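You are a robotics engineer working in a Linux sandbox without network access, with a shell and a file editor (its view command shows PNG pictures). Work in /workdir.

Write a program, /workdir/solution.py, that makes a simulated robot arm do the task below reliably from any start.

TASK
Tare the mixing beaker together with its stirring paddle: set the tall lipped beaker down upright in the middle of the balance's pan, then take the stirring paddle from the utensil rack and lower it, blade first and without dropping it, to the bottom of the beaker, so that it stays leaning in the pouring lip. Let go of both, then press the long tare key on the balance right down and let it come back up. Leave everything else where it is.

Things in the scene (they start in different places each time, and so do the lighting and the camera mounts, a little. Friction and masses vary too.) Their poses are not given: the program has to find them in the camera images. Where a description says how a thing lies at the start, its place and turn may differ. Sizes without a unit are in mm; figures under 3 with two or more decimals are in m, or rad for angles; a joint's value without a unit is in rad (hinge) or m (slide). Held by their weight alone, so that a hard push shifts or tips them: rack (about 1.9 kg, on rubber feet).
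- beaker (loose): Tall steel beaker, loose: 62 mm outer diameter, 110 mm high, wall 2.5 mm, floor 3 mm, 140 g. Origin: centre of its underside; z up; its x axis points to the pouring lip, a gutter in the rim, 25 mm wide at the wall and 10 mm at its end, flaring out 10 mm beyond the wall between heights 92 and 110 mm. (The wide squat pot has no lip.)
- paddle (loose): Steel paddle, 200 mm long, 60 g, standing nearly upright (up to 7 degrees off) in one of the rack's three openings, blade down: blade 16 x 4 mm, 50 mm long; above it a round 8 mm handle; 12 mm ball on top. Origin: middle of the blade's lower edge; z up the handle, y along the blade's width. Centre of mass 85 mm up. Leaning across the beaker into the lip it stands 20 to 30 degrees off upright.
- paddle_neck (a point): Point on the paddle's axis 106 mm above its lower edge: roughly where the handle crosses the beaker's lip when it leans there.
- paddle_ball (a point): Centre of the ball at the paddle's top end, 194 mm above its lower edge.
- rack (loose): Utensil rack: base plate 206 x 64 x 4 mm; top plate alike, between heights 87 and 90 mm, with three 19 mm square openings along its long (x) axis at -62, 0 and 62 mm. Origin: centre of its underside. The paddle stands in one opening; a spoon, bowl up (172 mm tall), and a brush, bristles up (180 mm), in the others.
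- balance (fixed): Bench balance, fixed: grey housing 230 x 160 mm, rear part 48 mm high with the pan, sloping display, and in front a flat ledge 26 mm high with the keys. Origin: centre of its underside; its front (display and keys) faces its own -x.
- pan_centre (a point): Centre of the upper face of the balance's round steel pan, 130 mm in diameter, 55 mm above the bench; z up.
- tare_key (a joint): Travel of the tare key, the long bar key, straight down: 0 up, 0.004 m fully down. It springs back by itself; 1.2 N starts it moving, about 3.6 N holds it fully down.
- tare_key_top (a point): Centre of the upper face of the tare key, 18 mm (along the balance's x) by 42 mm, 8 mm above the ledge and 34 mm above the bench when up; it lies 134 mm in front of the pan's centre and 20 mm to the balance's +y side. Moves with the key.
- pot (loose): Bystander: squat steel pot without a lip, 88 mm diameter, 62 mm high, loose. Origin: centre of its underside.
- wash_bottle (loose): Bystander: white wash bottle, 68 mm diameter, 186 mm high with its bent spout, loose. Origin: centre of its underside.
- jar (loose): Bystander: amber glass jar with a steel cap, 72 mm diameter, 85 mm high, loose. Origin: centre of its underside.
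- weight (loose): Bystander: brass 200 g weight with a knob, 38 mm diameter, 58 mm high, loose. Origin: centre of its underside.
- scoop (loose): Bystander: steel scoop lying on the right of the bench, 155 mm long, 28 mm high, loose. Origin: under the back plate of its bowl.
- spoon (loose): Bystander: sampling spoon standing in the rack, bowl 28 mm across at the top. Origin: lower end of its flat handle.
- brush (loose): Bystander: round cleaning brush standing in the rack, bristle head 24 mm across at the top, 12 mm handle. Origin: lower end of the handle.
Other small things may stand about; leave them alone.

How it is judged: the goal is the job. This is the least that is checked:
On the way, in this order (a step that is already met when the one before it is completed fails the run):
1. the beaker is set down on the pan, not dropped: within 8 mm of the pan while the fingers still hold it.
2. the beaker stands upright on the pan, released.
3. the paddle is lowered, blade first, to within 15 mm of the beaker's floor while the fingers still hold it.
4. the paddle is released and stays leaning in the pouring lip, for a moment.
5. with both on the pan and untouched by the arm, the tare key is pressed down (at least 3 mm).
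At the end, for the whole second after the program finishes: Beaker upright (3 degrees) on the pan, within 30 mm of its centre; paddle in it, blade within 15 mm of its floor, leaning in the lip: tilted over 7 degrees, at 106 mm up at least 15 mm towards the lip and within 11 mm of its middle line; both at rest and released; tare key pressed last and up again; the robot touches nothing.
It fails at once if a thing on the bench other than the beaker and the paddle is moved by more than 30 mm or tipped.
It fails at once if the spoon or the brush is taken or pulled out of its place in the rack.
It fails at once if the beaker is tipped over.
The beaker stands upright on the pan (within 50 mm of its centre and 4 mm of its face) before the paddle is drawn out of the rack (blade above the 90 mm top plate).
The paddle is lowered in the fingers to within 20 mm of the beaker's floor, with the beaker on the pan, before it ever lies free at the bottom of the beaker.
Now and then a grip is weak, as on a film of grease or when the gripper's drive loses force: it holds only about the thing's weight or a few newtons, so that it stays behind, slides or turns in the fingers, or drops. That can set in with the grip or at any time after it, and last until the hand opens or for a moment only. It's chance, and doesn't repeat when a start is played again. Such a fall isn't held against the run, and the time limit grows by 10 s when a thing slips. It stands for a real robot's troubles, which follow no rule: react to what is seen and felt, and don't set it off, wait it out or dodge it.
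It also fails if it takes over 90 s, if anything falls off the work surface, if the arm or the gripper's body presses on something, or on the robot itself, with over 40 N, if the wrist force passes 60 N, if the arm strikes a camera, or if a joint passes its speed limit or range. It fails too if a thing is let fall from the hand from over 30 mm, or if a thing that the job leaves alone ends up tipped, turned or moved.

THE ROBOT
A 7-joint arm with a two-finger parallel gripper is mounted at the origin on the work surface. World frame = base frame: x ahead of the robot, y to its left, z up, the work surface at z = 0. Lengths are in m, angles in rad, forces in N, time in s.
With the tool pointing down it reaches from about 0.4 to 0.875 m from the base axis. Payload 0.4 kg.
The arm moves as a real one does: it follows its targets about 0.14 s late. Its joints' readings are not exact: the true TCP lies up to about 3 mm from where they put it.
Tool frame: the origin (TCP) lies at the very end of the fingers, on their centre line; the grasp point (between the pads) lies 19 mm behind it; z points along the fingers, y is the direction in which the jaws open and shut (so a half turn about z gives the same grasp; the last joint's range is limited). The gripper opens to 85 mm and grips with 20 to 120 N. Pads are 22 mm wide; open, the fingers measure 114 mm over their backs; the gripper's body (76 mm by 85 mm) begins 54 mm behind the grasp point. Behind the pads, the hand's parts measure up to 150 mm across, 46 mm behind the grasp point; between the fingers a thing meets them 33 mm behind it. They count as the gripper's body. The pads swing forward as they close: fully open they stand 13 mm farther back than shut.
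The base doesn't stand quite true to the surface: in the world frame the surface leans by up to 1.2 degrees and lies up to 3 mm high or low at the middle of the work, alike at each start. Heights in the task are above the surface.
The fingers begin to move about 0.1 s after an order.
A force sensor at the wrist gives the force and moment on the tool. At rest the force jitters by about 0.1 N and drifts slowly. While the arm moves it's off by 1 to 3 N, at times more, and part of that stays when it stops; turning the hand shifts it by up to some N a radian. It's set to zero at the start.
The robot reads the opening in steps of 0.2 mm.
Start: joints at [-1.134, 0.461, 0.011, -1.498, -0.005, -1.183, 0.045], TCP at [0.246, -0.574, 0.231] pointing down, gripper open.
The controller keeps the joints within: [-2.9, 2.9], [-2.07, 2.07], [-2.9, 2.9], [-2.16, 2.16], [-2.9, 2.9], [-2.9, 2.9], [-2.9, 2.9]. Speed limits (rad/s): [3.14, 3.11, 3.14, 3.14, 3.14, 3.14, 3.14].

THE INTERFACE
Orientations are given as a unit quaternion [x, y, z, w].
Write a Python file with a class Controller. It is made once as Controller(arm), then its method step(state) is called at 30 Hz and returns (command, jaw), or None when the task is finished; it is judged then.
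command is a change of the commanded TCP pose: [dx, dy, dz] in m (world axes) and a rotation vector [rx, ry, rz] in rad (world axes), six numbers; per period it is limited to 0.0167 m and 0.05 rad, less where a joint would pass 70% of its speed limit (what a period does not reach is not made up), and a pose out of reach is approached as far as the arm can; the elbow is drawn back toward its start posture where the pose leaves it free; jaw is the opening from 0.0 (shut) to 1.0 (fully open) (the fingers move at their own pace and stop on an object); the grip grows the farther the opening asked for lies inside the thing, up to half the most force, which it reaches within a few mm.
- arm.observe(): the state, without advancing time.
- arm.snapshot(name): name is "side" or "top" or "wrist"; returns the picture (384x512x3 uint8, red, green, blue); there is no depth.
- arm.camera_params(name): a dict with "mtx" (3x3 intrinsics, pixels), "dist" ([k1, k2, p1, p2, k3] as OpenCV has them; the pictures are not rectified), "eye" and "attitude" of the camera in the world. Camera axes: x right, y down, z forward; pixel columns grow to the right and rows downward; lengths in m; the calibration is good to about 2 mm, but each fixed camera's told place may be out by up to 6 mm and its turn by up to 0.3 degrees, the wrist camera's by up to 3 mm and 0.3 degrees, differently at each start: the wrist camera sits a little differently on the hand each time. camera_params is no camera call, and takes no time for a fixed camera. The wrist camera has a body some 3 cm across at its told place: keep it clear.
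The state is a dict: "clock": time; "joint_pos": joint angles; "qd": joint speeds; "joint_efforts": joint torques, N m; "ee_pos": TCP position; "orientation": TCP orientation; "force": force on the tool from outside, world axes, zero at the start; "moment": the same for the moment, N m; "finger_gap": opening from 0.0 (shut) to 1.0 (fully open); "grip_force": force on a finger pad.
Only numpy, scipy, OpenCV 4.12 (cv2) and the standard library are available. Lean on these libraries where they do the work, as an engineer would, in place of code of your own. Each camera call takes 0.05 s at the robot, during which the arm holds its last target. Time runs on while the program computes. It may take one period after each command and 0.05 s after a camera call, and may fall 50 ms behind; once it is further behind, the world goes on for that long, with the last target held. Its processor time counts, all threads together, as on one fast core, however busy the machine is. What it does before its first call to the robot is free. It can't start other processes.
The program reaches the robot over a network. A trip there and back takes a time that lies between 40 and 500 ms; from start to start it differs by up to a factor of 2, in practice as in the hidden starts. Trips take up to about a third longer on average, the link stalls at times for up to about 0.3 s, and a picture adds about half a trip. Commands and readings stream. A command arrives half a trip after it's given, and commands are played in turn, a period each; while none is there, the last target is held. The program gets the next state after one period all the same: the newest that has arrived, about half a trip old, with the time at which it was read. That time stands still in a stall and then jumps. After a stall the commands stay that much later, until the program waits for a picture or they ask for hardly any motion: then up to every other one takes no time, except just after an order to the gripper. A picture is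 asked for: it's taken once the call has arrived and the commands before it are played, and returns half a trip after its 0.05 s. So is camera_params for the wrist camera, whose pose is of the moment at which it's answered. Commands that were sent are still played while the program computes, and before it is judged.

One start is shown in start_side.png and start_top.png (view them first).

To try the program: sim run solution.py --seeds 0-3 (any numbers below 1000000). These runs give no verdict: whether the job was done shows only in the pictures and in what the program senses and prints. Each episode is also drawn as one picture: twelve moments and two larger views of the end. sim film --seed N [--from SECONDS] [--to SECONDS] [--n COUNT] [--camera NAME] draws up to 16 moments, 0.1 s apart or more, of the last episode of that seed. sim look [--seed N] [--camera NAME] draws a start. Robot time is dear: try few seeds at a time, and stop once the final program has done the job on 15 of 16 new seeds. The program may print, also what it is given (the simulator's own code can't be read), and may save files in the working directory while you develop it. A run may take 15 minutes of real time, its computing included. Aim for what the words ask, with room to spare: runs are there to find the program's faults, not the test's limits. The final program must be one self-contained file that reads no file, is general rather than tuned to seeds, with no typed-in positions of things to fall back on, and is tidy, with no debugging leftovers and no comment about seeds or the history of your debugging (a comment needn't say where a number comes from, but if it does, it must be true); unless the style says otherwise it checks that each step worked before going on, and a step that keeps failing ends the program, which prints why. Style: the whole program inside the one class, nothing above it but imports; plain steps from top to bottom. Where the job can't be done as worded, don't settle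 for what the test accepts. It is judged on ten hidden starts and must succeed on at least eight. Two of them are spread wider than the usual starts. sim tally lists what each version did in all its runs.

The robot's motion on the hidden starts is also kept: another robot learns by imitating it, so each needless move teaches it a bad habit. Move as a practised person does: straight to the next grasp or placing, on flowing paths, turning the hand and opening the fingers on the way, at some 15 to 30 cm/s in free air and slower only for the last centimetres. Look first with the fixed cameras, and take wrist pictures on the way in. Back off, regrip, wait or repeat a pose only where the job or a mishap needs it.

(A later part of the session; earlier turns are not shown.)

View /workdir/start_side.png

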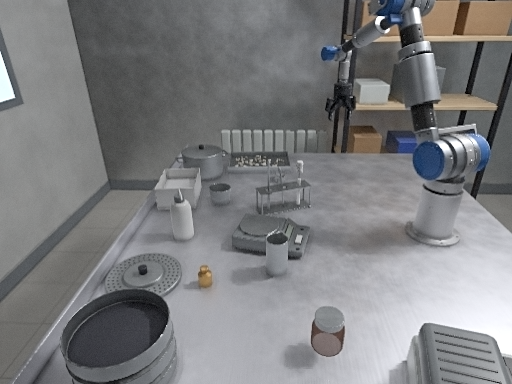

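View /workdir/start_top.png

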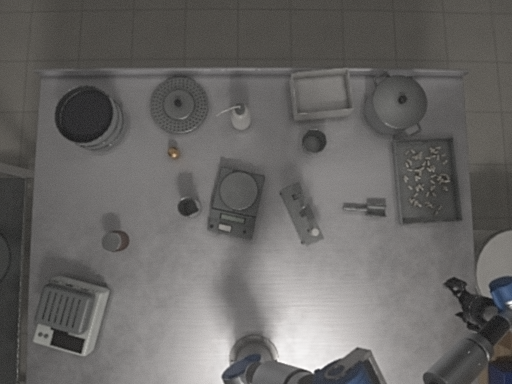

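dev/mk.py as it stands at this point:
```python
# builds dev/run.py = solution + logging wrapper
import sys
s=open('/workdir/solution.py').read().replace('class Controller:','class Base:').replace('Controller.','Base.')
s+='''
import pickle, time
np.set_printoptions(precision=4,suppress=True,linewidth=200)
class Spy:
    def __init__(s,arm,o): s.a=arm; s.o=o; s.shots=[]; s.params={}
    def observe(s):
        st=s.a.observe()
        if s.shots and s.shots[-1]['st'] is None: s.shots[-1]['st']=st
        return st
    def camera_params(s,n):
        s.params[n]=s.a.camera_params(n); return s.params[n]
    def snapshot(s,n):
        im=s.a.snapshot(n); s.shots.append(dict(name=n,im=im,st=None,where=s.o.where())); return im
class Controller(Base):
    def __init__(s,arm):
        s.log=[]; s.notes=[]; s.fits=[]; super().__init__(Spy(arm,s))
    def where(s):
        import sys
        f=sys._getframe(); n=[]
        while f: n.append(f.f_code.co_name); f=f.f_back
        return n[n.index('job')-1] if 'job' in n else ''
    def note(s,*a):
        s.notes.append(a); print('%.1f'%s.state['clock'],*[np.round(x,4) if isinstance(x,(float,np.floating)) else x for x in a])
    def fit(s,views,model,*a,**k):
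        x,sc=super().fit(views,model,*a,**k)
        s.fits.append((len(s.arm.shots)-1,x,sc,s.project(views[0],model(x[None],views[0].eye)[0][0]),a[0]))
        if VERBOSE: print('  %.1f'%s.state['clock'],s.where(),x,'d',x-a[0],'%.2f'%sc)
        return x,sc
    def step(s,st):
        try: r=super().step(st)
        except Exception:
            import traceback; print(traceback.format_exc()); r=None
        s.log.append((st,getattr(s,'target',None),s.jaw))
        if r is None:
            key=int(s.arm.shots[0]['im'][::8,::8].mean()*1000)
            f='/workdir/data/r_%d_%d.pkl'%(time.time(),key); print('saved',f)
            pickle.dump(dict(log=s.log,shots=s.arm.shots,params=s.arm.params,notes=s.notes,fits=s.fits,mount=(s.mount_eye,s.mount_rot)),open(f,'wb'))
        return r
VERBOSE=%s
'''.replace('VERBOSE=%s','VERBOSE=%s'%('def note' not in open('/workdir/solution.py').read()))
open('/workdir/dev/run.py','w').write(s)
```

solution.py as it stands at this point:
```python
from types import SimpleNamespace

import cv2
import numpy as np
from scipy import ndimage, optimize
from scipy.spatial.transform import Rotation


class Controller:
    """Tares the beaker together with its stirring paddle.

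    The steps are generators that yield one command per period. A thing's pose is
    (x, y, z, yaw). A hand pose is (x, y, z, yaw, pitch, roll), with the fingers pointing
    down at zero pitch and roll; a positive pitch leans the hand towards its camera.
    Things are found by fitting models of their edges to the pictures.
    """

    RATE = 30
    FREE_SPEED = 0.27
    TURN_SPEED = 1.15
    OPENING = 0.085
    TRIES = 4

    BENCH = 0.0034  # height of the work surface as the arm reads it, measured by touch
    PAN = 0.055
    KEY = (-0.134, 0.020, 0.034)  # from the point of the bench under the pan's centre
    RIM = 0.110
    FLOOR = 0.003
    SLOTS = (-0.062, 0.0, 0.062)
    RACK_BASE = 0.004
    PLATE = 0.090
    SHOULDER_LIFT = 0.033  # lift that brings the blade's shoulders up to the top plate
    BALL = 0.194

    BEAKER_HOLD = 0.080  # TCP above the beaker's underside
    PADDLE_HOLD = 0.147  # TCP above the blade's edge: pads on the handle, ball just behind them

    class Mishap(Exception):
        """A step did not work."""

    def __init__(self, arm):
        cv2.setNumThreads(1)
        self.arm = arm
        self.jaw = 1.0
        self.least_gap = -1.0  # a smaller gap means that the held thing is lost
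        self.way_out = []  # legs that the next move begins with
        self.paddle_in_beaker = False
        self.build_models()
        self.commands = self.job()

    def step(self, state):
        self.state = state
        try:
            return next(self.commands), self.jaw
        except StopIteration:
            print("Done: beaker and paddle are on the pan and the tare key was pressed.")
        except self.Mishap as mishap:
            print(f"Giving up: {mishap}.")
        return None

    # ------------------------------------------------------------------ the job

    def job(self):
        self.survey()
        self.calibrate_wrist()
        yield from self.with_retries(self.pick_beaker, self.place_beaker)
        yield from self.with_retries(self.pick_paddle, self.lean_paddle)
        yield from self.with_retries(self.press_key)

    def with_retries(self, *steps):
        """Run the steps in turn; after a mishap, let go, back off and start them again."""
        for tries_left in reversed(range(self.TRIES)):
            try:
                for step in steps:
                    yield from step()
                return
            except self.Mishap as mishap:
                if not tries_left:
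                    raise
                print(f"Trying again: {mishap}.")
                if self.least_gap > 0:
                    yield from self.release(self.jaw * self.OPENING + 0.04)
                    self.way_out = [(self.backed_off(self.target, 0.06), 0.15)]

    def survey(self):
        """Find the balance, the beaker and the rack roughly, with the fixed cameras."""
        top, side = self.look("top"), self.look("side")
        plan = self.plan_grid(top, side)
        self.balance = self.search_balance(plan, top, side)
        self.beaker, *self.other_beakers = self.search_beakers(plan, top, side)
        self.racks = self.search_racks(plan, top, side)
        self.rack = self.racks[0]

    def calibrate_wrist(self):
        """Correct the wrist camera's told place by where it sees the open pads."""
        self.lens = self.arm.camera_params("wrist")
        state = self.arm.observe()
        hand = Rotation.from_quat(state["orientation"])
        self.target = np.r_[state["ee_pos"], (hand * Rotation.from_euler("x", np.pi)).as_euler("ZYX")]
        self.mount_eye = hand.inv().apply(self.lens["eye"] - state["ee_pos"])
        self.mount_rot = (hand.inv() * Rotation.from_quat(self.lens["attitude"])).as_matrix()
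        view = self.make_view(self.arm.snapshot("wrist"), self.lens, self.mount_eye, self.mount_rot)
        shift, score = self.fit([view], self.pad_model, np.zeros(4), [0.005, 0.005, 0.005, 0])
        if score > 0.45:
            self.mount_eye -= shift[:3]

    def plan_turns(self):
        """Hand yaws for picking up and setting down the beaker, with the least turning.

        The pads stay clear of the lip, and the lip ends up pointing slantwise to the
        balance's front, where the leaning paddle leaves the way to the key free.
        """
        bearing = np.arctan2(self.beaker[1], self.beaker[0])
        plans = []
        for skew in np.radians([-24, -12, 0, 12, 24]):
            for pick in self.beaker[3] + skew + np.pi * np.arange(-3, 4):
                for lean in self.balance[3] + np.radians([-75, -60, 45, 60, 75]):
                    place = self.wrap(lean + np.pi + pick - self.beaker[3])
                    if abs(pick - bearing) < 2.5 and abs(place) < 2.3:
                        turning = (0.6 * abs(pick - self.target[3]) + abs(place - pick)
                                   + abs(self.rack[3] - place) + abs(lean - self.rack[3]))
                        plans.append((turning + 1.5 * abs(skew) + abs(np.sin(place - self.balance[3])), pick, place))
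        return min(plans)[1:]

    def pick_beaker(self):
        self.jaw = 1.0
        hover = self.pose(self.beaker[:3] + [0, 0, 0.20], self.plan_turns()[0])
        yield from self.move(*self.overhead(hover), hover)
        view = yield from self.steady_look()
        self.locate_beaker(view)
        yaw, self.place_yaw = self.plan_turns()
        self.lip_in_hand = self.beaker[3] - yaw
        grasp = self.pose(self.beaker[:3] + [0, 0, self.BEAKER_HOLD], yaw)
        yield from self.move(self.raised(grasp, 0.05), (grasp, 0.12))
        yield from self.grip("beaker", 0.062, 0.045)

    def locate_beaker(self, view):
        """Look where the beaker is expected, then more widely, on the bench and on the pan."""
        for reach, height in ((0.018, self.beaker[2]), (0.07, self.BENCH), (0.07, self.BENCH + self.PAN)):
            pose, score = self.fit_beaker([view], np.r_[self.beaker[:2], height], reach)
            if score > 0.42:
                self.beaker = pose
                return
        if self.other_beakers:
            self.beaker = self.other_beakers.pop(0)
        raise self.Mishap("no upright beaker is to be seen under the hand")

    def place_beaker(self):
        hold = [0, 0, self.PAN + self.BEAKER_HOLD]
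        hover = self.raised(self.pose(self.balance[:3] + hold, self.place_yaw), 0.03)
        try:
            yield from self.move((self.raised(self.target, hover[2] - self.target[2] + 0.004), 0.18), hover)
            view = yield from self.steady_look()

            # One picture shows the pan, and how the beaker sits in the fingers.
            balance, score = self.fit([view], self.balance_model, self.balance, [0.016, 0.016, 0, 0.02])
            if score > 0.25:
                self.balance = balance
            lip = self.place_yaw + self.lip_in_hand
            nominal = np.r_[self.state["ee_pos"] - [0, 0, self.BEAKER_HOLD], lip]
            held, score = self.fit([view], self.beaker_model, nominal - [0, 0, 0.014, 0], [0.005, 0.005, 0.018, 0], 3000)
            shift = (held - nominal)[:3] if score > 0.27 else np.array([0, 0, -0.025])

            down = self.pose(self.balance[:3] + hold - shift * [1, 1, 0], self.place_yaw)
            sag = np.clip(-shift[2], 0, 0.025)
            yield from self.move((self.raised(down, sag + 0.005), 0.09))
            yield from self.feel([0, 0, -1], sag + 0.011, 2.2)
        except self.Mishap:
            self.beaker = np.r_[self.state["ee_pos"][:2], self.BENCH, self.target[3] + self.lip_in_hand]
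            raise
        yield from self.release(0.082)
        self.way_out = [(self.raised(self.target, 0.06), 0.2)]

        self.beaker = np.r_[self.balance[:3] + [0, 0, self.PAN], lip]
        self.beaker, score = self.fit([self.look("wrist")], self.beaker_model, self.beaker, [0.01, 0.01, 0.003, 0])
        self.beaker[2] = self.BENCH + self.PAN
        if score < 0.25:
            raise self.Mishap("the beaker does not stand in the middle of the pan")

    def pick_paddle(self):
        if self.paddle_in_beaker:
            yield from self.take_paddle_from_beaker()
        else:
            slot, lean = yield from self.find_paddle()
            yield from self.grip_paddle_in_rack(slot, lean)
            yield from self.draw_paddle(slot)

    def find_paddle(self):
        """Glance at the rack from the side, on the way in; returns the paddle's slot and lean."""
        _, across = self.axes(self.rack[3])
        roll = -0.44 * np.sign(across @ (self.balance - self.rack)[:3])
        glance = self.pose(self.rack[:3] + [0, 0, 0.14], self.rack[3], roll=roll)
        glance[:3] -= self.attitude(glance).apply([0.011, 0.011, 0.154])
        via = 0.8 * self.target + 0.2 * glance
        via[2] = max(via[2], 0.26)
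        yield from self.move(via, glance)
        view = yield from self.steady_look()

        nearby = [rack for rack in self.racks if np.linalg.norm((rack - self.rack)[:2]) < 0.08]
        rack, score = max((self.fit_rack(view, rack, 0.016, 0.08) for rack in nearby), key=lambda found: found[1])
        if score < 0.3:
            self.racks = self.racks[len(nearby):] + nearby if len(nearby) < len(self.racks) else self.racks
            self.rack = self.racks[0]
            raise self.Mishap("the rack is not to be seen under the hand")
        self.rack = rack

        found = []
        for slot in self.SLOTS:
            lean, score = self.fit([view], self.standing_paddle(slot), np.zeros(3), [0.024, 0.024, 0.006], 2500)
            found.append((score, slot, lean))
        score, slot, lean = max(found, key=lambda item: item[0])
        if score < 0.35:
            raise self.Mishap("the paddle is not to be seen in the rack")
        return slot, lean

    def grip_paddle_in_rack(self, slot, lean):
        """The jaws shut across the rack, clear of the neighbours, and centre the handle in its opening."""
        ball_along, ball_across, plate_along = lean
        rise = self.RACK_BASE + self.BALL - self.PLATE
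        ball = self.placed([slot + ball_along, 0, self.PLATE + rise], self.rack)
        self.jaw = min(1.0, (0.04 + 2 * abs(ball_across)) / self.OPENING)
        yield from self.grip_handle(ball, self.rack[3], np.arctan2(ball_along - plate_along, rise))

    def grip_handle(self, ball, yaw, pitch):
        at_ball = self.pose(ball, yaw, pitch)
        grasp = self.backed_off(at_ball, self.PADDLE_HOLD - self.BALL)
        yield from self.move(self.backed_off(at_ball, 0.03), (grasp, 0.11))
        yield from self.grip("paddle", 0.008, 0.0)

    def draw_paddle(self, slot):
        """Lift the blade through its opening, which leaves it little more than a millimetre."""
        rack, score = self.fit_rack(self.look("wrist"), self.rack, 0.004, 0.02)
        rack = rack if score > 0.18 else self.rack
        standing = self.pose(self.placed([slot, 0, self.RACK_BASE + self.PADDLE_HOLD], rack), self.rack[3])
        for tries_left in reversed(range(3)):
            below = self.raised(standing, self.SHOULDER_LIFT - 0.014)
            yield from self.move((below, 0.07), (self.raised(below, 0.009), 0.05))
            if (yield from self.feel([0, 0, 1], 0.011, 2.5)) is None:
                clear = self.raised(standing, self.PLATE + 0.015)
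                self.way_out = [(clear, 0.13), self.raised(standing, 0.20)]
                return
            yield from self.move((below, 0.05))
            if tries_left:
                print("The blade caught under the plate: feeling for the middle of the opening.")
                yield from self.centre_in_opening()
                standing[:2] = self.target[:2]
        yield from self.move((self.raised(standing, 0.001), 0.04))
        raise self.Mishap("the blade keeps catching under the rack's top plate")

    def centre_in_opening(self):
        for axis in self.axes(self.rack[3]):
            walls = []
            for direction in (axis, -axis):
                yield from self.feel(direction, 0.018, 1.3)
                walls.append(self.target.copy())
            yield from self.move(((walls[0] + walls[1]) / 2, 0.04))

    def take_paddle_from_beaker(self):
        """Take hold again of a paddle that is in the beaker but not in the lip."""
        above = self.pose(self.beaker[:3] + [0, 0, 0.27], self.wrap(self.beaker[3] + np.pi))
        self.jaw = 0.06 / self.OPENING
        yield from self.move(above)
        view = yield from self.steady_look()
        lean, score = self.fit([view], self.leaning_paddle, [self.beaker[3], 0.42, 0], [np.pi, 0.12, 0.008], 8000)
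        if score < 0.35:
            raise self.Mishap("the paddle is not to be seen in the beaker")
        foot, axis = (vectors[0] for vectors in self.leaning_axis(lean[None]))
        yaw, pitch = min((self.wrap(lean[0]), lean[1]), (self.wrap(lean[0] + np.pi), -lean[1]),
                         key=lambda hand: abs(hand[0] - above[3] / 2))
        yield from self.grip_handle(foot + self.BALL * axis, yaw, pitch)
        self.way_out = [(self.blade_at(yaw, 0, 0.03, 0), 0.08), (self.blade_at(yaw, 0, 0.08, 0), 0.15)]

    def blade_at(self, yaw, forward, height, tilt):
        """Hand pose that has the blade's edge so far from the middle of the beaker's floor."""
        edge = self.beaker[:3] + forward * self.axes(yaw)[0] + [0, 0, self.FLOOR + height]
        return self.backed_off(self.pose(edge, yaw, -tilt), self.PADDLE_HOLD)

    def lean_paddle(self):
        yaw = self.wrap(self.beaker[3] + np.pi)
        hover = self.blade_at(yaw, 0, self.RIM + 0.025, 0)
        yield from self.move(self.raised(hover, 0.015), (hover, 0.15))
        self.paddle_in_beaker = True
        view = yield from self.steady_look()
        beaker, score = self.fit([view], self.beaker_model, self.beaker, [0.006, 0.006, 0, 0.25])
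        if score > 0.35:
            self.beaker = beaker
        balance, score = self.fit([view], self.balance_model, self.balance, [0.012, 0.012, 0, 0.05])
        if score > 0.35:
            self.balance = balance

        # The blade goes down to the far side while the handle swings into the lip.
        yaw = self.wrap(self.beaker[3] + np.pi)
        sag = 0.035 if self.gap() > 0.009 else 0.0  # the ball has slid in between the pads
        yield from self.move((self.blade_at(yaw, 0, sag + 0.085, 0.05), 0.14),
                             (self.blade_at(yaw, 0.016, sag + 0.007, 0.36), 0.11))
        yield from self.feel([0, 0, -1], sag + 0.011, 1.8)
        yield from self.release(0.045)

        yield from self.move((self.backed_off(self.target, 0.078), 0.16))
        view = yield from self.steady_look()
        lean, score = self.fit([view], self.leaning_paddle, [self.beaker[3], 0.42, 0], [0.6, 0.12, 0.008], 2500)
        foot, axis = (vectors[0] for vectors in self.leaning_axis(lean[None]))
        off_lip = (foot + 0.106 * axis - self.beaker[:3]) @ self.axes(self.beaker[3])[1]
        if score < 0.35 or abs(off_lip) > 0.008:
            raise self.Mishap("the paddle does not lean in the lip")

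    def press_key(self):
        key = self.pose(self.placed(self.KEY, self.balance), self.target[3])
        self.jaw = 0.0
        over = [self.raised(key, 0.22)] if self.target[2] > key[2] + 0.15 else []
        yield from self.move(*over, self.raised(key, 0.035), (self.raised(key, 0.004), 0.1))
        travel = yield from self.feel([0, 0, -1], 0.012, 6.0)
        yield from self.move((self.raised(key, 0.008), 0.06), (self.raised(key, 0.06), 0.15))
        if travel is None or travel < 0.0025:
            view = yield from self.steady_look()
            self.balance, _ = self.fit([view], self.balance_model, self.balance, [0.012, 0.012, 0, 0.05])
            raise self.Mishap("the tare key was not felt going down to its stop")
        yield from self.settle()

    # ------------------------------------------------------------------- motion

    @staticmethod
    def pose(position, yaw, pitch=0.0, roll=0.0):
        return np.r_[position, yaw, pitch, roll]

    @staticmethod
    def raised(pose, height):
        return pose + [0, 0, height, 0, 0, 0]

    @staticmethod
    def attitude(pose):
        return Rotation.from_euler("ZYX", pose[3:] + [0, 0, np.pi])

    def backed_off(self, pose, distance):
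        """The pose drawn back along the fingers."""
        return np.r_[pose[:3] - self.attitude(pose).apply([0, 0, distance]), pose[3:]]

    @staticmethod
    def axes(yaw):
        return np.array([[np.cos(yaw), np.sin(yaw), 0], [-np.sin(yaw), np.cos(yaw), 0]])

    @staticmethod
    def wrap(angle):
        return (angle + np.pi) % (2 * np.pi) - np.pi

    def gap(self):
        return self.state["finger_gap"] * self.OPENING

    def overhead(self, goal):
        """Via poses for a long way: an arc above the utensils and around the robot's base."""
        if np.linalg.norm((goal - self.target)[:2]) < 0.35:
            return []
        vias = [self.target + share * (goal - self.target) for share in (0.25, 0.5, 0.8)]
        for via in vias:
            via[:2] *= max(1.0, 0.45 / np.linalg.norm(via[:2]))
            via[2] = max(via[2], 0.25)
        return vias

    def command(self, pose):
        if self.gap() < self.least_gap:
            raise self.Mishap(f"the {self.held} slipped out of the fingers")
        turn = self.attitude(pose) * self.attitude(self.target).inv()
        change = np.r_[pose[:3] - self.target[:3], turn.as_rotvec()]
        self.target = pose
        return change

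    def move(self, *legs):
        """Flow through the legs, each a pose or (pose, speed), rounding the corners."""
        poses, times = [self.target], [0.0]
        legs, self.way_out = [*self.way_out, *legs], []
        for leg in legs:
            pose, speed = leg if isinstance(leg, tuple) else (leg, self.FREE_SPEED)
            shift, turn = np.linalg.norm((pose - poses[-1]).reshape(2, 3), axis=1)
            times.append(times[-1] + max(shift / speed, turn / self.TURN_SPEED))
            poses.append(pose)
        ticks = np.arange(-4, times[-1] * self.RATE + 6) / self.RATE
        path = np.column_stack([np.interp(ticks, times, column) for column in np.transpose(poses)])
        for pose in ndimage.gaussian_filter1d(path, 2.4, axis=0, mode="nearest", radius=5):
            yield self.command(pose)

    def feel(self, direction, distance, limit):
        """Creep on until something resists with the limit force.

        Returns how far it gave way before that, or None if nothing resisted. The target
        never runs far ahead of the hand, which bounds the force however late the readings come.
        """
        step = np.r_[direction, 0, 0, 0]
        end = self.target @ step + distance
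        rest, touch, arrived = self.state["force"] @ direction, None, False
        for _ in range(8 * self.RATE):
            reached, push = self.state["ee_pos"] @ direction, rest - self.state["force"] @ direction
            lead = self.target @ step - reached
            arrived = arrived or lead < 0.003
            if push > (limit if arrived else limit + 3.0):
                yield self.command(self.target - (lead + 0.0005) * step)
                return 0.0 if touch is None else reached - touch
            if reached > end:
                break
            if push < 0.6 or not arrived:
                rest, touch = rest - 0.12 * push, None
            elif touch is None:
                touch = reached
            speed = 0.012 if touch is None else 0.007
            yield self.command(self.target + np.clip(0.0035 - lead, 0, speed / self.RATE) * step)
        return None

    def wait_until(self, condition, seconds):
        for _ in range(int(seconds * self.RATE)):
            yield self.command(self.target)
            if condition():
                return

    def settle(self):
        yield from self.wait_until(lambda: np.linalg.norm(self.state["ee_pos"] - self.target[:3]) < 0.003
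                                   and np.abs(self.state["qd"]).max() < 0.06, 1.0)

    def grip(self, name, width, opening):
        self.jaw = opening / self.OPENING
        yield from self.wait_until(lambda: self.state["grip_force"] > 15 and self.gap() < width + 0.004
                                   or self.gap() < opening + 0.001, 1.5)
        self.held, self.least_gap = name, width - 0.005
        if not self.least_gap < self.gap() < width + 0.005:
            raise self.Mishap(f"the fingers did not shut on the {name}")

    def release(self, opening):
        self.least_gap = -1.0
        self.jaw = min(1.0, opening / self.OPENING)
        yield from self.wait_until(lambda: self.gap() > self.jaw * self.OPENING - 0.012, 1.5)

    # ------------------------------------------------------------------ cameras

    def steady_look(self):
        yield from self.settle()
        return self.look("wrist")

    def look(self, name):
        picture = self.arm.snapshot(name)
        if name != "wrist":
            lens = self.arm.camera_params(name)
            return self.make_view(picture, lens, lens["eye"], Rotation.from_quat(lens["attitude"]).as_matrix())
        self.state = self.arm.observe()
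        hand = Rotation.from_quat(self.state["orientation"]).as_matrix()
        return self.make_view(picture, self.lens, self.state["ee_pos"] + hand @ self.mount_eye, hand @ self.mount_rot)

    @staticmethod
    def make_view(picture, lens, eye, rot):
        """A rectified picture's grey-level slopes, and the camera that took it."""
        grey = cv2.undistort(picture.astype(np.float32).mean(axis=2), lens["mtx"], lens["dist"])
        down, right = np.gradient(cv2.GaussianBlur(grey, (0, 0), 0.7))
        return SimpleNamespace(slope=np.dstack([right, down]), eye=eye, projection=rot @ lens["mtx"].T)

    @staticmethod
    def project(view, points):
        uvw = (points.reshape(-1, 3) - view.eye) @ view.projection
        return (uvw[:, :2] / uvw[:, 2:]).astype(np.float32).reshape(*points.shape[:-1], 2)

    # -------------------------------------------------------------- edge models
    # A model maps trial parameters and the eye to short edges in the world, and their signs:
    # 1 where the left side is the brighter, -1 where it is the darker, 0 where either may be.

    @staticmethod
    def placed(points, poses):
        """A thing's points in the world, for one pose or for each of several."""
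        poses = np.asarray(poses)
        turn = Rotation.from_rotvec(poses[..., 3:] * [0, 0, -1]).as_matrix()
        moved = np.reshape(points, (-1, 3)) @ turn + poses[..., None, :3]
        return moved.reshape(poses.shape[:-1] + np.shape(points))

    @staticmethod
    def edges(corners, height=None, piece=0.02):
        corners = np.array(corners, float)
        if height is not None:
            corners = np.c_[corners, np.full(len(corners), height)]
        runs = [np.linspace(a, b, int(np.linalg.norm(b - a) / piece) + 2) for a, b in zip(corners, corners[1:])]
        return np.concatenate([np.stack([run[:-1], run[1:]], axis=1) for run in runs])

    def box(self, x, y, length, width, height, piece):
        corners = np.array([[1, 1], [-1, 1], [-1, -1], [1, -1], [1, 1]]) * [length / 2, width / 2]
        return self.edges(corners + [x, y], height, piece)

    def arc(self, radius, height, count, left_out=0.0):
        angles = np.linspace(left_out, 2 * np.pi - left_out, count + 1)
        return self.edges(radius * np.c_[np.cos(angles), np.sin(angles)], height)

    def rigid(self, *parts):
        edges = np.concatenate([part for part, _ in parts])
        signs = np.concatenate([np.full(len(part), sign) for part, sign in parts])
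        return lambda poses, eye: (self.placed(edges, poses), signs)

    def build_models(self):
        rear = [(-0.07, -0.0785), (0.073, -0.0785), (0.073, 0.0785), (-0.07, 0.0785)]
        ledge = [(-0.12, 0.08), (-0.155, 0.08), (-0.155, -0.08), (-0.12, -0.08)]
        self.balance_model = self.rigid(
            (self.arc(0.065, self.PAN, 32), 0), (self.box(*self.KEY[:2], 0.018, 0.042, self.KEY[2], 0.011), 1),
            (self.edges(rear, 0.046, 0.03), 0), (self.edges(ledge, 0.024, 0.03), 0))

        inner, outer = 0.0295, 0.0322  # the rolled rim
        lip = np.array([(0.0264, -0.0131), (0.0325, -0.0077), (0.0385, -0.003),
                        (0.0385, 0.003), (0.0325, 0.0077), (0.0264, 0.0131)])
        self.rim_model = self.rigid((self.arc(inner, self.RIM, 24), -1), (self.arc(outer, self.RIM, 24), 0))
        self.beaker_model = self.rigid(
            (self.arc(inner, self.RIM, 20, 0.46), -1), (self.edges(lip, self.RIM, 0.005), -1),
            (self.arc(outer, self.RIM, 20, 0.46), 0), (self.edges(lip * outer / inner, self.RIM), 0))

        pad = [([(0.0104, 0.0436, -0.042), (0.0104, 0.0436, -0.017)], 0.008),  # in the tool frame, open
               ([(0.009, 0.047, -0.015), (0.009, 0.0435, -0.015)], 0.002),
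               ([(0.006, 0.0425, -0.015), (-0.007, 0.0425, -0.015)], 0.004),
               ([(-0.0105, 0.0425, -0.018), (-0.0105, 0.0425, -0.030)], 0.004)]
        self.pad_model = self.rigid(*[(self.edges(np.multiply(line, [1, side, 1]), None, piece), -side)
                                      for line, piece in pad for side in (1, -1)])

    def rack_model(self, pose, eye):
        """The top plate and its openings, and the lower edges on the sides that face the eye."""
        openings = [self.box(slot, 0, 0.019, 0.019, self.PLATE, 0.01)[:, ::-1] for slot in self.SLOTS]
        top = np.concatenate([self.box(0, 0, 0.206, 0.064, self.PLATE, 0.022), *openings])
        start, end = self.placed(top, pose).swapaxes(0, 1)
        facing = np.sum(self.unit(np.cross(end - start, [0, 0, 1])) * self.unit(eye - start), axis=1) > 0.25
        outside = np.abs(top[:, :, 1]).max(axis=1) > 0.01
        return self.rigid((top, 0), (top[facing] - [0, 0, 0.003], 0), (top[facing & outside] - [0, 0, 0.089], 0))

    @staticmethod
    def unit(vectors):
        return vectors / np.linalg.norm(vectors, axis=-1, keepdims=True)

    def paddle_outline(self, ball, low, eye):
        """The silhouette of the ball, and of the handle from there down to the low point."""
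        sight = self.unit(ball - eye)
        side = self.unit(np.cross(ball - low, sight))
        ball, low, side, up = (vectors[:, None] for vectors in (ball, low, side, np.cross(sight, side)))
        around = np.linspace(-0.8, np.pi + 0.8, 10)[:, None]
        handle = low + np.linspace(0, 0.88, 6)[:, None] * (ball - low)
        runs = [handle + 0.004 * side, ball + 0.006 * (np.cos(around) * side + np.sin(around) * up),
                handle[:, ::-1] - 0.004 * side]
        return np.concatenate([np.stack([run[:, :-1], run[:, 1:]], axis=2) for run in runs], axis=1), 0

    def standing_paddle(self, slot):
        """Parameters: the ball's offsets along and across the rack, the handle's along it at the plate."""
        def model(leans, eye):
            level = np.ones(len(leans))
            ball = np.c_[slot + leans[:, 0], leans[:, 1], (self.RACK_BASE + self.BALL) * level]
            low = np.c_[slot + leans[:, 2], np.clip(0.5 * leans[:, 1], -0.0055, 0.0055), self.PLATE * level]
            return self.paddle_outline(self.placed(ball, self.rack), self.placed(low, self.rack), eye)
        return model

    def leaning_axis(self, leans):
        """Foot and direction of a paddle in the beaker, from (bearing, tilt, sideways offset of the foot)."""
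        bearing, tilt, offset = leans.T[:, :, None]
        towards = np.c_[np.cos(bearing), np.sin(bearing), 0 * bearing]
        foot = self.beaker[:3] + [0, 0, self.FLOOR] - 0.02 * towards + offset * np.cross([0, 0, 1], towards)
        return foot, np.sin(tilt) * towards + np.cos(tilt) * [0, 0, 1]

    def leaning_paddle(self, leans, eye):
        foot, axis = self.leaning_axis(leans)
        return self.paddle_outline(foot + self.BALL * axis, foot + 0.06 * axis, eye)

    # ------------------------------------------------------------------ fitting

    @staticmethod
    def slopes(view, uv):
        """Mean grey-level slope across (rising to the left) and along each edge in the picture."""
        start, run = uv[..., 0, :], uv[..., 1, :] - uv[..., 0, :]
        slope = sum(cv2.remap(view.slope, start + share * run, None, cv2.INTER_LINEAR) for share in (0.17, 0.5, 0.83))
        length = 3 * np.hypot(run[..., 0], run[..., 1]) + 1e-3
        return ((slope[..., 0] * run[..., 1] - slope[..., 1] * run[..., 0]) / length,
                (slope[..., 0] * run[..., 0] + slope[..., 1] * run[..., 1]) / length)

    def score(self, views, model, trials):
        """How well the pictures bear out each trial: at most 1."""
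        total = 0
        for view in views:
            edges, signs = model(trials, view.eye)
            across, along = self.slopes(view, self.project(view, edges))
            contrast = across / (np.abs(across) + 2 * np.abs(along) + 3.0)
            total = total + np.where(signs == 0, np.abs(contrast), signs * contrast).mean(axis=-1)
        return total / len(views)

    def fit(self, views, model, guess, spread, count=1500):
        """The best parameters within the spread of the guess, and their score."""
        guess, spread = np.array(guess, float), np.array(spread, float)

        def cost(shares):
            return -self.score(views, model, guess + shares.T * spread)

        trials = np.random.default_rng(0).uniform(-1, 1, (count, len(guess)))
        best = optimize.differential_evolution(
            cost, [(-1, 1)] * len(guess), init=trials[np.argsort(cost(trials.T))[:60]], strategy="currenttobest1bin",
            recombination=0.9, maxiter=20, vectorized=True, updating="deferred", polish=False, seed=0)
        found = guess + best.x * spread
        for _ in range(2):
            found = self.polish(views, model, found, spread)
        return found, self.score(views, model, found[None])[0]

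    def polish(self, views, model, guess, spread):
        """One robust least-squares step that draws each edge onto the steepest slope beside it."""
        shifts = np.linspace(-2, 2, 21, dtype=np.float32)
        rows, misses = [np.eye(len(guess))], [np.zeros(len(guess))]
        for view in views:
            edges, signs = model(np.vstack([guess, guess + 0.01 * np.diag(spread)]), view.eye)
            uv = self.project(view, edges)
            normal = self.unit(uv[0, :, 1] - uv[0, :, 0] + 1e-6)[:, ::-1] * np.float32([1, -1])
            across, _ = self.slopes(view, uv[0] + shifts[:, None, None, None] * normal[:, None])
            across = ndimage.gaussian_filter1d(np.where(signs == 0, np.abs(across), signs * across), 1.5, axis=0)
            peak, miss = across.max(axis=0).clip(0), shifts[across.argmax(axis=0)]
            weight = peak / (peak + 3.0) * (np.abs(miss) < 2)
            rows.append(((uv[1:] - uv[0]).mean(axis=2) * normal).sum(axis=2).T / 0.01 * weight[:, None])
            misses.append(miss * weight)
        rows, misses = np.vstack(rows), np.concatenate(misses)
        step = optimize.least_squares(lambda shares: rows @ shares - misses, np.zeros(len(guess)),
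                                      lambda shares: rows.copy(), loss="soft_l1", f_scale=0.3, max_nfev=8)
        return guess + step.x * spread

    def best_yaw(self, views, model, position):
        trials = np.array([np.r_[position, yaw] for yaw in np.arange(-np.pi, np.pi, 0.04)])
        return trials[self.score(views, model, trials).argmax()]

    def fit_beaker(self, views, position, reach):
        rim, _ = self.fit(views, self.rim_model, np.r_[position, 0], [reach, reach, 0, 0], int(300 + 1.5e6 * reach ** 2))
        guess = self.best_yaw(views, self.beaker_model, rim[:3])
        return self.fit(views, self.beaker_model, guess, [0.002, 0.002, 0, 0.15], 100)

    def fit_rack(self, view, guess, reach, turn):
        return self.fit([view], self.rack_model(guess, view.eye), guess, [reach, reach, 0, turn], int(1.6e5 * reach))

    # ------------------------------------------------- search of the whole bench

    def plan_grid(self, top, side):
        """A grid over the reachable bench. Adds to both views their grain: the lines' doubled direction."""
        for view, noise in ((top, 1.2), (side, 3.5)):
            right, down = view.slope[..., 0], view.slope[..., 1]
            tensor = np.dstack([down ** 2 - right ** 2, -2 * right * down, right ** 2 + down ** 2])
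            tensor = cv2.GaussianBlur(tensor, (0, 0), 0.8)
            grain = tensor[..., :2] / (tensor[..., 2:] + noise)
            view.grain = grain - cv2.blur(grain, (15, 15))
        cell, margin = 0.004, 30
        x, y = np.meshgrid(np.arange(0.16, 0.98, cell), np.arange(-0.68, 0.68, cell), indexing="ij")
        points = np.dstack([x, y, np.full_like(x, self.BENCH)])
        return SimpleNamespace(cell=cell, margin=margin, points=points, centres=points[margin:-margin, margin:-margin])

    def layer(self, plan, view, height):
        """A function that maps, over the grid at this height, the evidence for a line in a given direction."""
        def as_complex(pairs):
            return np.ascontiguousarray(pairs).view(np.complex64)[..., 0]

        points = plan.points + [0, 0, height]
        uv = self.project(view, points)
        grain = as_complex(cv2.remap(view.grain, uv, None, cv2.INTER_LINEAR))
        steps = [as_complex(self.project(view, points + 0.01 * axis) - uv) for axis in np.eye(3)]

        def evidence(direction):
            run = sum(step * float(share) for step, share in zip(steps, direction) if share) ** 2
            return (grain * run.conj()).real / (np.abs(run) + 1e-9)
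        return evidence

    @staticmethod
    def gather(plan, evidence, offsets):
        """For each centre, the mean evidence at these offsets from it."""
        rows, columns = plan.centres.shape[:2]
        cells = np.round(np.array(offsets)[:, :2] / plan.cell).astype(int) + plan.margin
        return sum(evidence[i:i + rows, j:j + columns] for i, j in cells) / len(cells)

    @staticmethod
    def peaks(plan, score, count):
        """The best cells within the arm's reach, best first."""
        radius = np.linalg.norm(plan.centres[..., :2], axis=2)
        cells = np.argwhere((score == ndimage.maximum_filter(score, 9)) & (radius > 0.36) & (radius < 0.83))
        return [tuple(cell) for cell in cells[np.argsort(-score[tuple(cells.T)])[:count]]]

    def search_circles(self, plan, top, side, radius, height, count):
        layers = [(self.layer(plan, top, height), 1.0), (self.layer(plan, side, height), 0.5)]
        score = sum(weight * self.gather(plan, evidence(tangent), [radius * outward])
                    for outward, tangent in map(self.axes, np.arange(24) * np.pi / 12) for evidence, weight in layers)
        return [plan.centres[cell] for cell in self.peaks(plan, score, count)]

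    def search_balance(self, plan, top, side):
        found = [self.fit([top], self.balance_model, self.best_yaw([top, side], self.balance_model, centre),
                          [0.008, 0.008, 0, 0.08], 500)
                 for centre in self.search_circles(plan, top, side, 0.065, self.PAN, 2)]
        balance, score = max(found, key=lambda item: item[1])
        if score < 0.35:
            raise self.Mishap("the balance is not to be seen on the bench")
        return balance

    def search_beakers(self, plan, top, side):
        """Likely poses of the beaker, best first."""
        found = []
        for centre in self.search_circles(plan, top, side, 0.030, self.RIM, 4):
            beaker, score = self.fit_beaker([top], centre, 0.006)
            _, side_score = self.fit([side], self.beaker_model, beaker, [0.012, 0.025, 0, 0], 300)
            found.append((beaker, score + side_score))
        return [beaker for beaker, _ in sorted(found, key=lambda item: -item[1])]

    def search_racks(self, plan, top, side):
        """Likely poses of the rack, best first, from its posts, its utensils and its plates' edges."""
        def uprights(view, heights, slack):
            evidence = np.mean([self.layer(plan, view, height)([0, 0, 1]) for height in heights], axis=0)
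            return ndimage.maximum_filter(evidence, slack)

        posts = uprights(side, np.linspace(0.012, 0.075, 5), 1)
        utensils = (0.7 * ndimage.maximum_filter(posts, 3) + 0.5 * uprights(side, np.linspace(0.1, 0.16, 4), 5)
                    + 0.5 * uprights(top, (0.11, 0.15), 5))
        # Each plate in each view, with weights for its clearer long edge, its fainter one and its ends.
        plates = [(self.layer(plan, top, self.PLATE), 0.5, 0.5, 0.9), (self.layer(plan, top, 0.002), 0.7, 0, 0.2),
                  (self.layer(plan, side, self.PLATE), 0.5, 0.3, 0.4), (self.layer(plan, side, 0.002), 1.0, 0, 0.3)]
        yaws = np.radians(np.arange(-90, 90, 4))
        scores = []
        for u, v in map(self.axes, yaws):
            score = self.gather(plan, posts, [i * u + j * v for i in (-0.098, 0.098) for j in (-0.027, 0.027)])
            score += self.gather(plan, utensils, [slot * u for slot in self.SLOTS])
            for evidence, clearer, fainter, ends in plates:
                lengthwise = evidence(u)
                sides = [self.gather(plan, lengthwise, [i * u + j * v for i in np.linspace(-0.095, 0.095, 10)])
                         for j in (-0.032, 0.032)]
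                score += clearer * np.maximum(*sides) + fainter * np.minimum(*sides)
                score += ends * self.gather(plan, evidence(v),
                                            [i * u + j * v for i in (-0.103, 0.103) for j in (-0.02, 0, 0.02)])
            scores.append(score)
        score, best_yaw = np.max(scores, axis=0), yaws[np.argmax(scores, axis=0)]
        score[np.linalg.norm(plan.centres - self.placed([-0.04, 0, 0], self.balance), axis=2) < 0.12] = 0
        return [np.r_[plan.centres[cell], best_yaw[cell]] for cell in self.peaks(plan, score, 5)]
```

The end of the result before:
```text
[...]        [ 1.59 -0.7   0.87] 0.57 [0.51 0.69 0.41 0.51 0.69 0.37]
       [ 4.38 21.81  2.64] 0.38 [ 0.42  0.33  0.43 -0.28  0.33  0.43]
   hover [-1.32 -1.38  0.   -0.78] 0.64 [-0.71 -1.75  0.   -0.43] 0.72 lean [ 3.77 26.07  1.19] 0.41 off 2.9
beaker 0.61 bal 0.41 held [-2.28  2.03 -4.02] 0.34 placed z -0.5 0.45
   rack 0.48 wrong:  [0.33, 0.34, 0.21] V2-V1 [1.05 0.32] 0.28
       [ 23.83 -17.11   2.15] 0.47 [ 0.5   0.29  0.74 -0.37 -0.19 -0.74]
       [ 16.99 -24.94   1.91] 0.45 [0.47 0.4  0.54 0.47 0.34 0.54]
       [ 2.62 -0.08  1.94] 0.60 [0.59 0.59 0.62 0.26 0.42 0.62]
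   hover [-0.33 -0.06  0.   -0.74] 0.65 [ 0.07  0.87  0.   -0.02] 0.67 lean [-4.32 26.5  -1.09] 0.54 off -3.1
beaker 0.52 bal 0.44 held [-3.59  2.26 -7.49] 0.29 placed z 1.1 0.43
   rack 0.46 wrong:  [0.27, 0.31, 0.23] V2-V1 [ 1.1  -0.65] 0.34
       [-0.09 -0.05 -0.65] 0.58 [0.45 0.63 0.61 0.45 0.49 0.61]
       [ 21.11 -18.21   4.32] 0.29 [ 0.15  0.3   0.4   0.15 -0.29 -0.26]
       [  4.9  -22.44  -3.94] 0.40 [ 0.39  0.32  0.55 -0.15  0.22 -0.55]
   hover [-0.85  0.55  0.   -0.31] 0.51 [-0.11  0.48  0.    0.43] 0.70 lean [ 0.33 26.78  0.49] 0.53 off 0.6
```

```bash
cd /workdir; cat > dev/ed.py <<'E'
s=open('/workdir/solution.py').read()
def rep(a,b):
    global s
    assert s.count(a)==1,(s.count(a),a)
    s=s.replace(a,b)
def between(a,b,new):
    global s
    i=s.index(a); j=s.index(b,i); s=s[:i]+new+s[j:]
def done(): open('/workdir/solution.py','w').write(s)
E
cd dev; python - <<'E'
from ed import *
between("    def place_beaker(self):","    def pick_paddle(self):",'''    def place_beaker(self):
        hold = [0, 0, self.PAN + self.BEAKER_HOLD]
        hover = self.raised(self.pose(self.balance[:3] + hold, self.place_yaw), 0.03)
        lip = self.place_yaw + self.lip_in_hand
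        try:
            yield from self.move((self.raised(self.target, hover[2] - self.target[2] + 0.004), 0.18), hover)
            view = yield from self.steady_look()
            self.refine_balance(view, 0.016, 0.02)
            sag = self.beaker_sag(view, lip)
            down = self.pose(self.balance[:3] + hold, self.place_yaw)
            yield from self.move((self.raised(down, sag + 0.005), 0.09))
            yield from self.feel([0, 0, -1], sag + 0.011, 2.2)
        except self.Mishap:
            self.beaker = np.r_[self.state["ee_pos"][:2], self.BENCH, self.target[3] + self.lip_in_hand]
            raise
        yield from self.release(0.082)
        self.way_out = [(self.raised(self.target, 0.06), 0.2)]

        self.beaker = np.r_[self.balance[:3] + [0, 0, self.PAN], lip]
        self.beaker, score = self.fit([self.look("wrist")], self.beaker_model, self.beaker, [0.008, 0.008, 0, 0])
        if score < 0.22:
            raise self.Mishap("the beaker does not stand in the middle of the pan")

    def refine_balance(self, view, reach, turn):
        balance, score = self.fit([view], self.balance_model, self.balance, [reach, reach, 0, turn])
        if score > 0.28:
            self.balance = balance

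    def beaker_sag(self, view, lip):
        """How far the beaker may have slid down in the fingers."""
        gripped = np.r_[self.state["ee_pos"] - [0, 0, self.BEAKER_HOLD], lip]
        _, score = self.fit([view], self.beaker_model, gripped, [0.003, 0.003, 0.001, 0], 300)
        slid, slid_score = self.fit([view], self.beaker_model, gripped - [0, 0, 0.016, 0], [0.004, 0.004, 0.014, 0], 2000)
        if max(score, slid_score) < 0.22:
            return 0.025
        return min(gripped[2] - slid[2] + 0.002, 0.025) if slid_score > score else 0.0

''')
rep('''            slot, lean = yield from self.find_paddle()
            yield from self.grip_paddle_in_rack(slot, lean)
''','''            slot, lean = yield from self.find_paddle()
            yield from self.grip_paddle_in_rack(slot, lean)
''')
between("        found = []\n        for slot in self.SLOTS:","    def grip_paddle_in_rack",'''        # The spoon and the brush only resemble a paddle that leans far, so lean counts against a slot.
        found = []
        for slot in self.open_slots:
            lean, score = self.fit([view], self.standing_paddle(slot), np.zeros(3), [0.024, 0.024, 0.006], 2500)
            found.append((score - 5 * np.linalg.norm(lean[:2]), slot, lean))
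        score, slot, lean = max(found, key=lambda item: item[0], default=(0, None, None))
        if score < 0.3:
            raise self.Mishap("the paddle is not to be seen in the rack")
        return slot, lean

''')
rep('''        yield from self.grip_handle(ball, self.rack[3], np.arctan2(ball_along - plate_along, rise))
''','''        try:
            yield from self.grip_handle(ball, self.rack[3], np.arctan2(ball_along - plate_along, rise))
        except self.Mishap:
            if self.gap() > 0.015:  # the spoon's bowl or the brush's head
                self.open_slots.remove(slot)
            raise
''')
rep('''        self.paddle_in_beaker = False
''','''        self.open_slots = list(self.SLOTS)  # those that may hold the paddle
        self.paddle_in_beaker = False
''')
rep('''        balance, score = self.fit([view], self.balance_model, self.balance, [0.012, 0.012, 0, 0.05])
        if score > 0.35:
            self.balance = balance
''','''        self.refine_balance(view, 0.012, 0.05)
''')
rep('''self.balance, _ = self.fit([view], self.balance_model, self.balance, [0.012, 0.012, 0, 0.05])''','''self.refine_balance(view, 0.012, 0.05)''')
between("        lean, score = self.fit([view], self.leaning_paddle, [self.beaker[3], 0.42, 0], [0.6","    def press_key",'''        _, in_lip = self.fit([view], self.leaning_paddle, [self.beaker[3], 0.44, 0], [0.15, 0.1, 0.006], 800)
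        _, anywhere = self.fit([view], self.leaning_paddle, [self.beaker[3], 0.42, 0], [np.pi, 0.12, 0.008], 5000)
        if in_lip < max(0.25, anywhere - 0.1):
            raise self.Mishap("the paddle does not lean in the lip")

''')
done()
E
cd ..; python dev/mk.py; sed -i "s/if VERBOSE: print(/if VERBOSE and s.where()!='survey': print(/" dev/mk.py;  python dev/mk.py; sim run dev/run.py --seeds 7-10 | grep -v drawn;  sim run dev/run.py --seeds 2 | grep -v drawn
```

```text
seed 7: ran (29.62 s, 0.68 s of it while the program computed)
  peaks (forces smoothed over 0.04 s; joint_speed as a share of its limit): {'wrist_N': 15.81, 'joint_speed': 0.45}
  printed:
      0.0 calibrate_wrist [ 0.0003 -0.0013 -0.0002  0.    ] d [ 0.0003 -0.0013 -0.0002  0.    ] 0.82
      5.5 with_retries [0.5128 0.2119 0.0034 0.    ] d [0.0018 0.0009 0.     0.    ] 0.64
      5.5 with_retries [ 0.5129  0.2119  0.0034 -2.2131] d [0.     0.     0.     0.0085] 0.66
      9.0 with_retries [ 0.5777 -0.0431  0.0034 -0.1253] d [0.001  0.0005 0.     0.0024] 0.44
      9.0 with_retries [ 0.5779 -0.0436  0.0891 -2.4839] d [ 0.0017  0.001  -0.0007  0.    ] 0.33
      9.0 with_retries [ 0.577  -0.0434  0.088  -2.4839] d [0.0008 0.0011 0.0142 0.    ] 0.34
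      11.2 with_retries [ 0.5803 -0.0413  0.0584 -2.4839] d [0.0026 0.0018 0.     0.    ] 0.41
      13.3 with_retries [ 0.5497 -0.261   0.0034  0.406 ] d [-0.0023 -0.001   0.     -0.0478] 0.53
      13.3 with_retries [ 0.596  -0.2386  0.0034  0.2591] d [-0.004   0.0094  0.      0.0846] 0.24
      13.3 with_retries [ 0.0007 -0.0012 -0.001 ] d [ 0.0007 -0.0012 -0.001 ] 0.51
      13.3 with_retries [0.0164 0.0123 0.0026] d [0.0164 0.0123 0.0026] 0.29
      13.3 with_retries [-0.0058  0.0234 -0.0007] d [-0.0058  0.0234 -0.0007] 0.42
      15.5 with_retries [ 0.5504 -0.2609  0.0034  0.4028] d [ 0.0007  0.0001  0.     -0.0033] 0.35
      20.0 with_retries [ 0.5791 -0.0436  0.0584 -2.5898] d [-0.0012 -0.0023  0.     -0.1059] 0.55
      20.0 with_retries [ 0.5771 -0.0453  0.0034 -0.1362] d [-0.0006 -0.0022  0.     -0.0109] 0.67
      24.3 with_retries [-2.6025  0.4365  0.0028] d [-0.0127 -0.0035  0.0028] 0.37
      24.3 with_retries [-2.6004  0.4182  0.003 ] d [-0.0106 -0.0018  0.003 ] 0.39
    Done: beaker and paddle are on the pan and the tare key was pressed.
    saved /workdir/data/r_1799224543_99266.pkl
seed 8: ran (30.06 s, 0.64 s of it while the program computed)
  peaks (forces smoothed over 0.04 s; joint_speed as a share of its limit): {'wrist_N': 17.83, 'joint_speed': 0.45}
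  printed:
      0.0 calibrate_wrist [-0.0003 -0.0015 -0.      0.    ] d [-0.0003 -0.0015 -0.      0.    ] 0.77
      3.5 with_retries [ 0.4552 -0.2904  0.0034  0.    ] d [0.0006 0.0027 0.     0.    ] 0.54
      3.5 with_retries [ 0.4553 -0.2905  0.0034 -1.0469] d [ 0.0001 -0.0001  0.      0.0147] 0.57
      7.5 with_retries [0.5727 0.0417 0.0034 0.1403] d [0.0016 0.0035 0.     0.0027] 0.55
      7.5 with_retries [ 0.5701  0.0363  0.0888 -1.695 ] d [-0.0007 -0.001  -0.0009  0.    ] 0.32
      7.5 with_retries [ 0.5723  0.0385  0.0848 -1.695 ] d [0.0015 0.0012 0.0111 0.    ] 0.37
      10.1 with_retries [ 0.5729  0.0412  0.0584 -1.695 ] d [ 0.0002 -0.0006  0.      0.    ] 0.34
      12.6 with_retries [ 0.5792  0.2173  0.0034 -0.0995] d [-0.0008  0.0053  0.      0.0052] 0.40
      12.6 with_retries [ 0.0222 -0.0205  0.0012] d [ 0.0222 -0.0205  0.0012] 0.39
      12.6 with_retries [0.0021 0.     0.0012] d [0.0021 0.     0.0012] 0.66
      12.6 with_retries [ 0.0163 -0.0222  0.0065] d [ 0.0163 -0.0222  0.0065] 0.44
      14.9 with_retries [ 0.5808  0.2191  0.0034 -0.1005] d [ 0.0016  0.0018  0.     -0.0009] 0.42
      20.4 with_retries [ 0.5729  0.0397  0.0584 -1.7733] d [ 0.     -0.0015  0.     -0.0783] 0.59
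      20.4 with_retries [0.572  0.0395 0.0034 0.1397] d [-0.0007 -0.0023  0.     -0.0006] 0.70
      24.6 with_retries [-1.8026  0.4636 -0.0006] d [-0.0293  0.0236 -0.0006] 0.50
      24.6 with_retries [-1.8019  0.4637 -0.0007] d [-0.0286  0.0437 -0.0007] 0.50
    Done: beaker and paddle are on the pan and the tare key was pressed.
    saved /workdir/data/r_1799224547_86867.pkl
seed 9: ran (29.7 s, 0.86 s of it while the program computed)
  peaks (forces smoothed over 0.04 s; joint_speed as a share of its limit): {'wrist_N': 14.9, 'joint_speed': 0.33}
  printed:
      0.0 calibrate_wrist [ 0.0003  0.0007 -0.0001  0.    ] d [ 0.0003  0.0007 -0.0001  0.    ] 0.78
      4.4 with_retries [ 0.3843 -0.2325  0.0034  0.    ] d [-0.0058 -0.0045  0.      0.    ] 0.55
      4.4 with_retries [ 0.3843 -0.2322  0.0034 -1.5897] d [-0.0001  0.0003  0.      0.0319] 0.55
      8.5 with_retries [ 0.7038 -0.0107  0.0034  0.1504] d [-0.0042 -0.0033  0.      0.0173] 0.40
      8.5 with_retries [ 0.7068 -0.0079  0.0893 -2.2231] d [-0.0004  0.0008 -0.0006  0.    ] 0.33
      8.5 with_retries [ 0.7063 -0.0082  0.0873 -2.2231] d [-0.001   0.0005  0.0133  0.    ] 0.39
      10.8 with_retries [ 0.7054 -0.0103  0.0584 -2.2231] d [0.0016 0.0004 0.     0.    ] 0.36
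      12.9 with_retries [0.5916 0.2567 0.0034 0.2762] d [-0.0004 -0.0033  0.      0.0319] 0.48
      12.9 with_retries [0.5978 0.2369 0.0034 0.2992] d [-0.0062  0.0089  0.     -0.0848] 0.32
      12.9 with_retries [0.0194 0.0024 0.0035] d [0.0194 0.0024 0.0035] 0.39
      12.9 with_retries [-0.0001 -0.0011 -0.0006] d [-0.0001 -0.0011 -0.0006] 0.81
      12.9 with_retries [-0.0072 -0.0236 -0.0049] d [-0.0072 -0.0236 -0.0049] 0.40
      15.1 with_retries [0.5921 0.2559 0.0034 0.2789] d [ 0.0005 -0.0009  0.      0.0027] 0.31
      19.9 with_retries [ 0.7053 -0.0103  0.0584 -2.2682] d [-0.0001  0.      0.     -0.0452] 0.58
      19.9 with_retries [ 0.7034 -0.0109  0.0034  0.1354] d [-0.0004 -0.0002  0.     -0.015 ] 0.62
      24.3 with_retries [-2.2816  0.463  -0.0006] d [-0.0134  0.023  -0.0006] 0.52
      24.3 with_retries [-2.2834  0.4633 -0.0005] d [-0.0151  0.0433 -0.0005] 0.52
    Done: beaker and paddle are on the pan and the tare key was pressed.
    saved /workdir/data/r_1799224539_99109.pkl
seed 10: ran (37.01 s, 0.85 s of it while the program computed)
  peaks (forces smoothed over 0.04 s; joint_speed as a share of its limit): {'wrist_N': 24.18, 'joint_speed': 0.5}
  printed:
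      0.0 calibrate_wrist [-0.0013 -0.0023  0.0018  0.    ] d [-0.0013 -0.0023  0.0018  0.    ] 0.82
      6.3 with_retries [0.44   0.3265 0.0034 0.    ] d [0.0011 0.001  0.     0.    ] 0.63
      6.3 with_retries [0.44   0.3264 0.0034 2.1758] d [-0.     -0.0001  0.     -0.0026] 0.69
    Trying again: the beaker slipped out of the fingers.
      10.2 with_retries [0.4378 0.3246 0.0034 0.    ] d [-0.0008 -0.0008  0.      0.    ] 0.61
      10.2 with_retries [0.4379 0.3244 0.0034 2.1215] d [ 0.0001 -0.0002  0.     -0.0169] 0.66
      14.6 with_retries [ 0.6211  0.0359  0.0034 -0.1774] d [ 0.0011 -0.0021  0.     -0.0013] 0.45
      14.6 with_retries [0.6196 0.0374 0.0897 3.7509] d [-0.0003  0.0003  0.0004  0.    ] 0.27
      14.6 with_retries [0.6185 0.0374 0.0868 3.7509] d [-0.0013  0.0003  0.0135  0.    ] 0.21
      16.8 with_retries [0.6212 0.035  0.0584 3.7509] d [ 0.0002 -0.0009  0.      0.    ] 0.40
      18.7 with_retries [ 0.5679 -0.1727  0.0034  0.6136] d [-0.0001 -0.0087  0.     -0.0496] 0.44
      18.7 with_retries [ 0.518  -0.2096  0.0034  0.6458] d [ 0.002  -0.0016  0.     -0.0174] 0.32
      18.7 with_retries [ 0.5946 -0.2008  0.0034  0.855 ] d [-0.0134  0.0112  0.      0.0522] 0.23
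      18.7 with_retries [ 0.6132 -0.1274  0.0034  0.7812] d [ 0.0092  0.0126  0.     -0.0217] 0.21
      18.7 with_retries [ 0.0017 -0.0029  0.0008] d [ 0.0017 -0.0029  0.0008] 0.37
      18.7 with_retries [ 0.0165  0.0232 -0.0028] d [ 0.0165  0.0232 -0.0028] 0.40
      18.7 with_retries [0.0204 0.0178 0.0059] d [0.0204 0.0178 0.0059] 0.35
      21.1 with_retries [ 0.5694 -0.1724  0.0034  0.6225] d [0.0015 0.0003 0.     0.0089] 0.25
      26.0 with_retries [0.6202 0.0353 0.0584 3.7688] d [-0.001   0.0003  0.      0.0179] 0.54
      26.0 with_retries [ 0.6203  0.0375  0.0034 -0.1759] d [-0.0008  0.0016  0.      0.0015] 0.66
      30.7 with_retries [ 3.7228  0.4643 -0.    ] d [-0.046   0.0243 -0.    ] 0.48
      30.7 with_retries [ 3.7232  0.4643 -0.    ] d [-0.0456  0.0443 -0.    ] 0.48
    Done: beaker and paddle are on the pan and the tare key was pressed.
    saved /workdir/data/r_1799224591_90942.pkl
4 run
seed 2: ran (34.78 s, 0.9 s of it while the program computed)
  peaks (forces smoothed over 0.04 s; joint_speed as a share of its limit): {'wrist_N': 16.62, 'joint_speed': 0.48}
  printed:
      0.0 calibrate_wrist [-0.0017 -0.0002  0.0009  0.    ] d [-0.0017 -0.0002  0.0009  0.    ] 0.81
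      6.4 with_retries [0.5588 0.2979 0.0034 0.    ] d [-0.0054 -0.0022  0.      0.    ] 0.57
      6.4 with_retries [0.5586 0.2979 0.0034 0.2497] d [-0.0002 -0.      0.     -0.0087] 0.61
      11.1 with_retries [ 0.6211  0.0297  0.0034 -0.2112] d [-0.0047 -0.0037  0.     -0.0055] 0.52
      11.1 with_retries [0.6263 0.0342 0.0875 1.6269] d [ 0.0006  0.0009 -0.0013  0.    ] 0.37
      11.1 with_retries [0.6241 0.0323 0.0842 1.6269] d [-0.0017 -0.001   0.0113  0.    ] 0.40
      13.7 with_retries [0.6202 0.0284 0.0584 1.6269] d [-0.001  -0.0013  0.      0.    ] 0.35
      16.1 with_retries [ 0.5634 -0.3074  0.0034  0.1435] d [-0.0046 -0.0034  0.      0.0388] 0.45
      16.1 with_retries [ 0.513  -0.3148  0.0034  0.1399] d [-0.011  -0.0068  0.      0.0352] 0.33
      16.1 with_retries [0.0016 0.0009 0.0004] d [0.0016 0.0009 0.0004] 0.65
      16.1 with_retries [-0.015  -0.0021  0.0021] d [-0.015  -0.0021  0.0021] 0.35
      16.1 with_retries [-0.0032  0.011   0.004 ] d [-0.0032  0.011   0.004 ] 0.38
      18.4 with_retries [ 0.5636 -0.3069  0.0034  0.1323] d [ 0.0003  0.0006  0.     -0.0111] 0.29
      24.6 with_retries [0.6199 0.029  0.0584 1.5843] d [-0.0002  0.0006  0.     -0.0425] 0.62
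      24.6 with_retries [ 0.62    0.0294  0.0034 -0.2099] d [-0.0012 -0.0004  0.      0.0013] 0.68
      29.1 with_retries [1.5992 0.4789 0.0015] d [0.0149 0.0389 0.0015] 0.59
      29.1 with_retries [1.5991 0.4788 0.0015] d [0.0148 0.0588 0.0015] 0.59
    Done: beaker and paddle are on the pan and the tare key was pressed.
    saved /workdir/data/r_1799224720_102243.pkl
1 run
```

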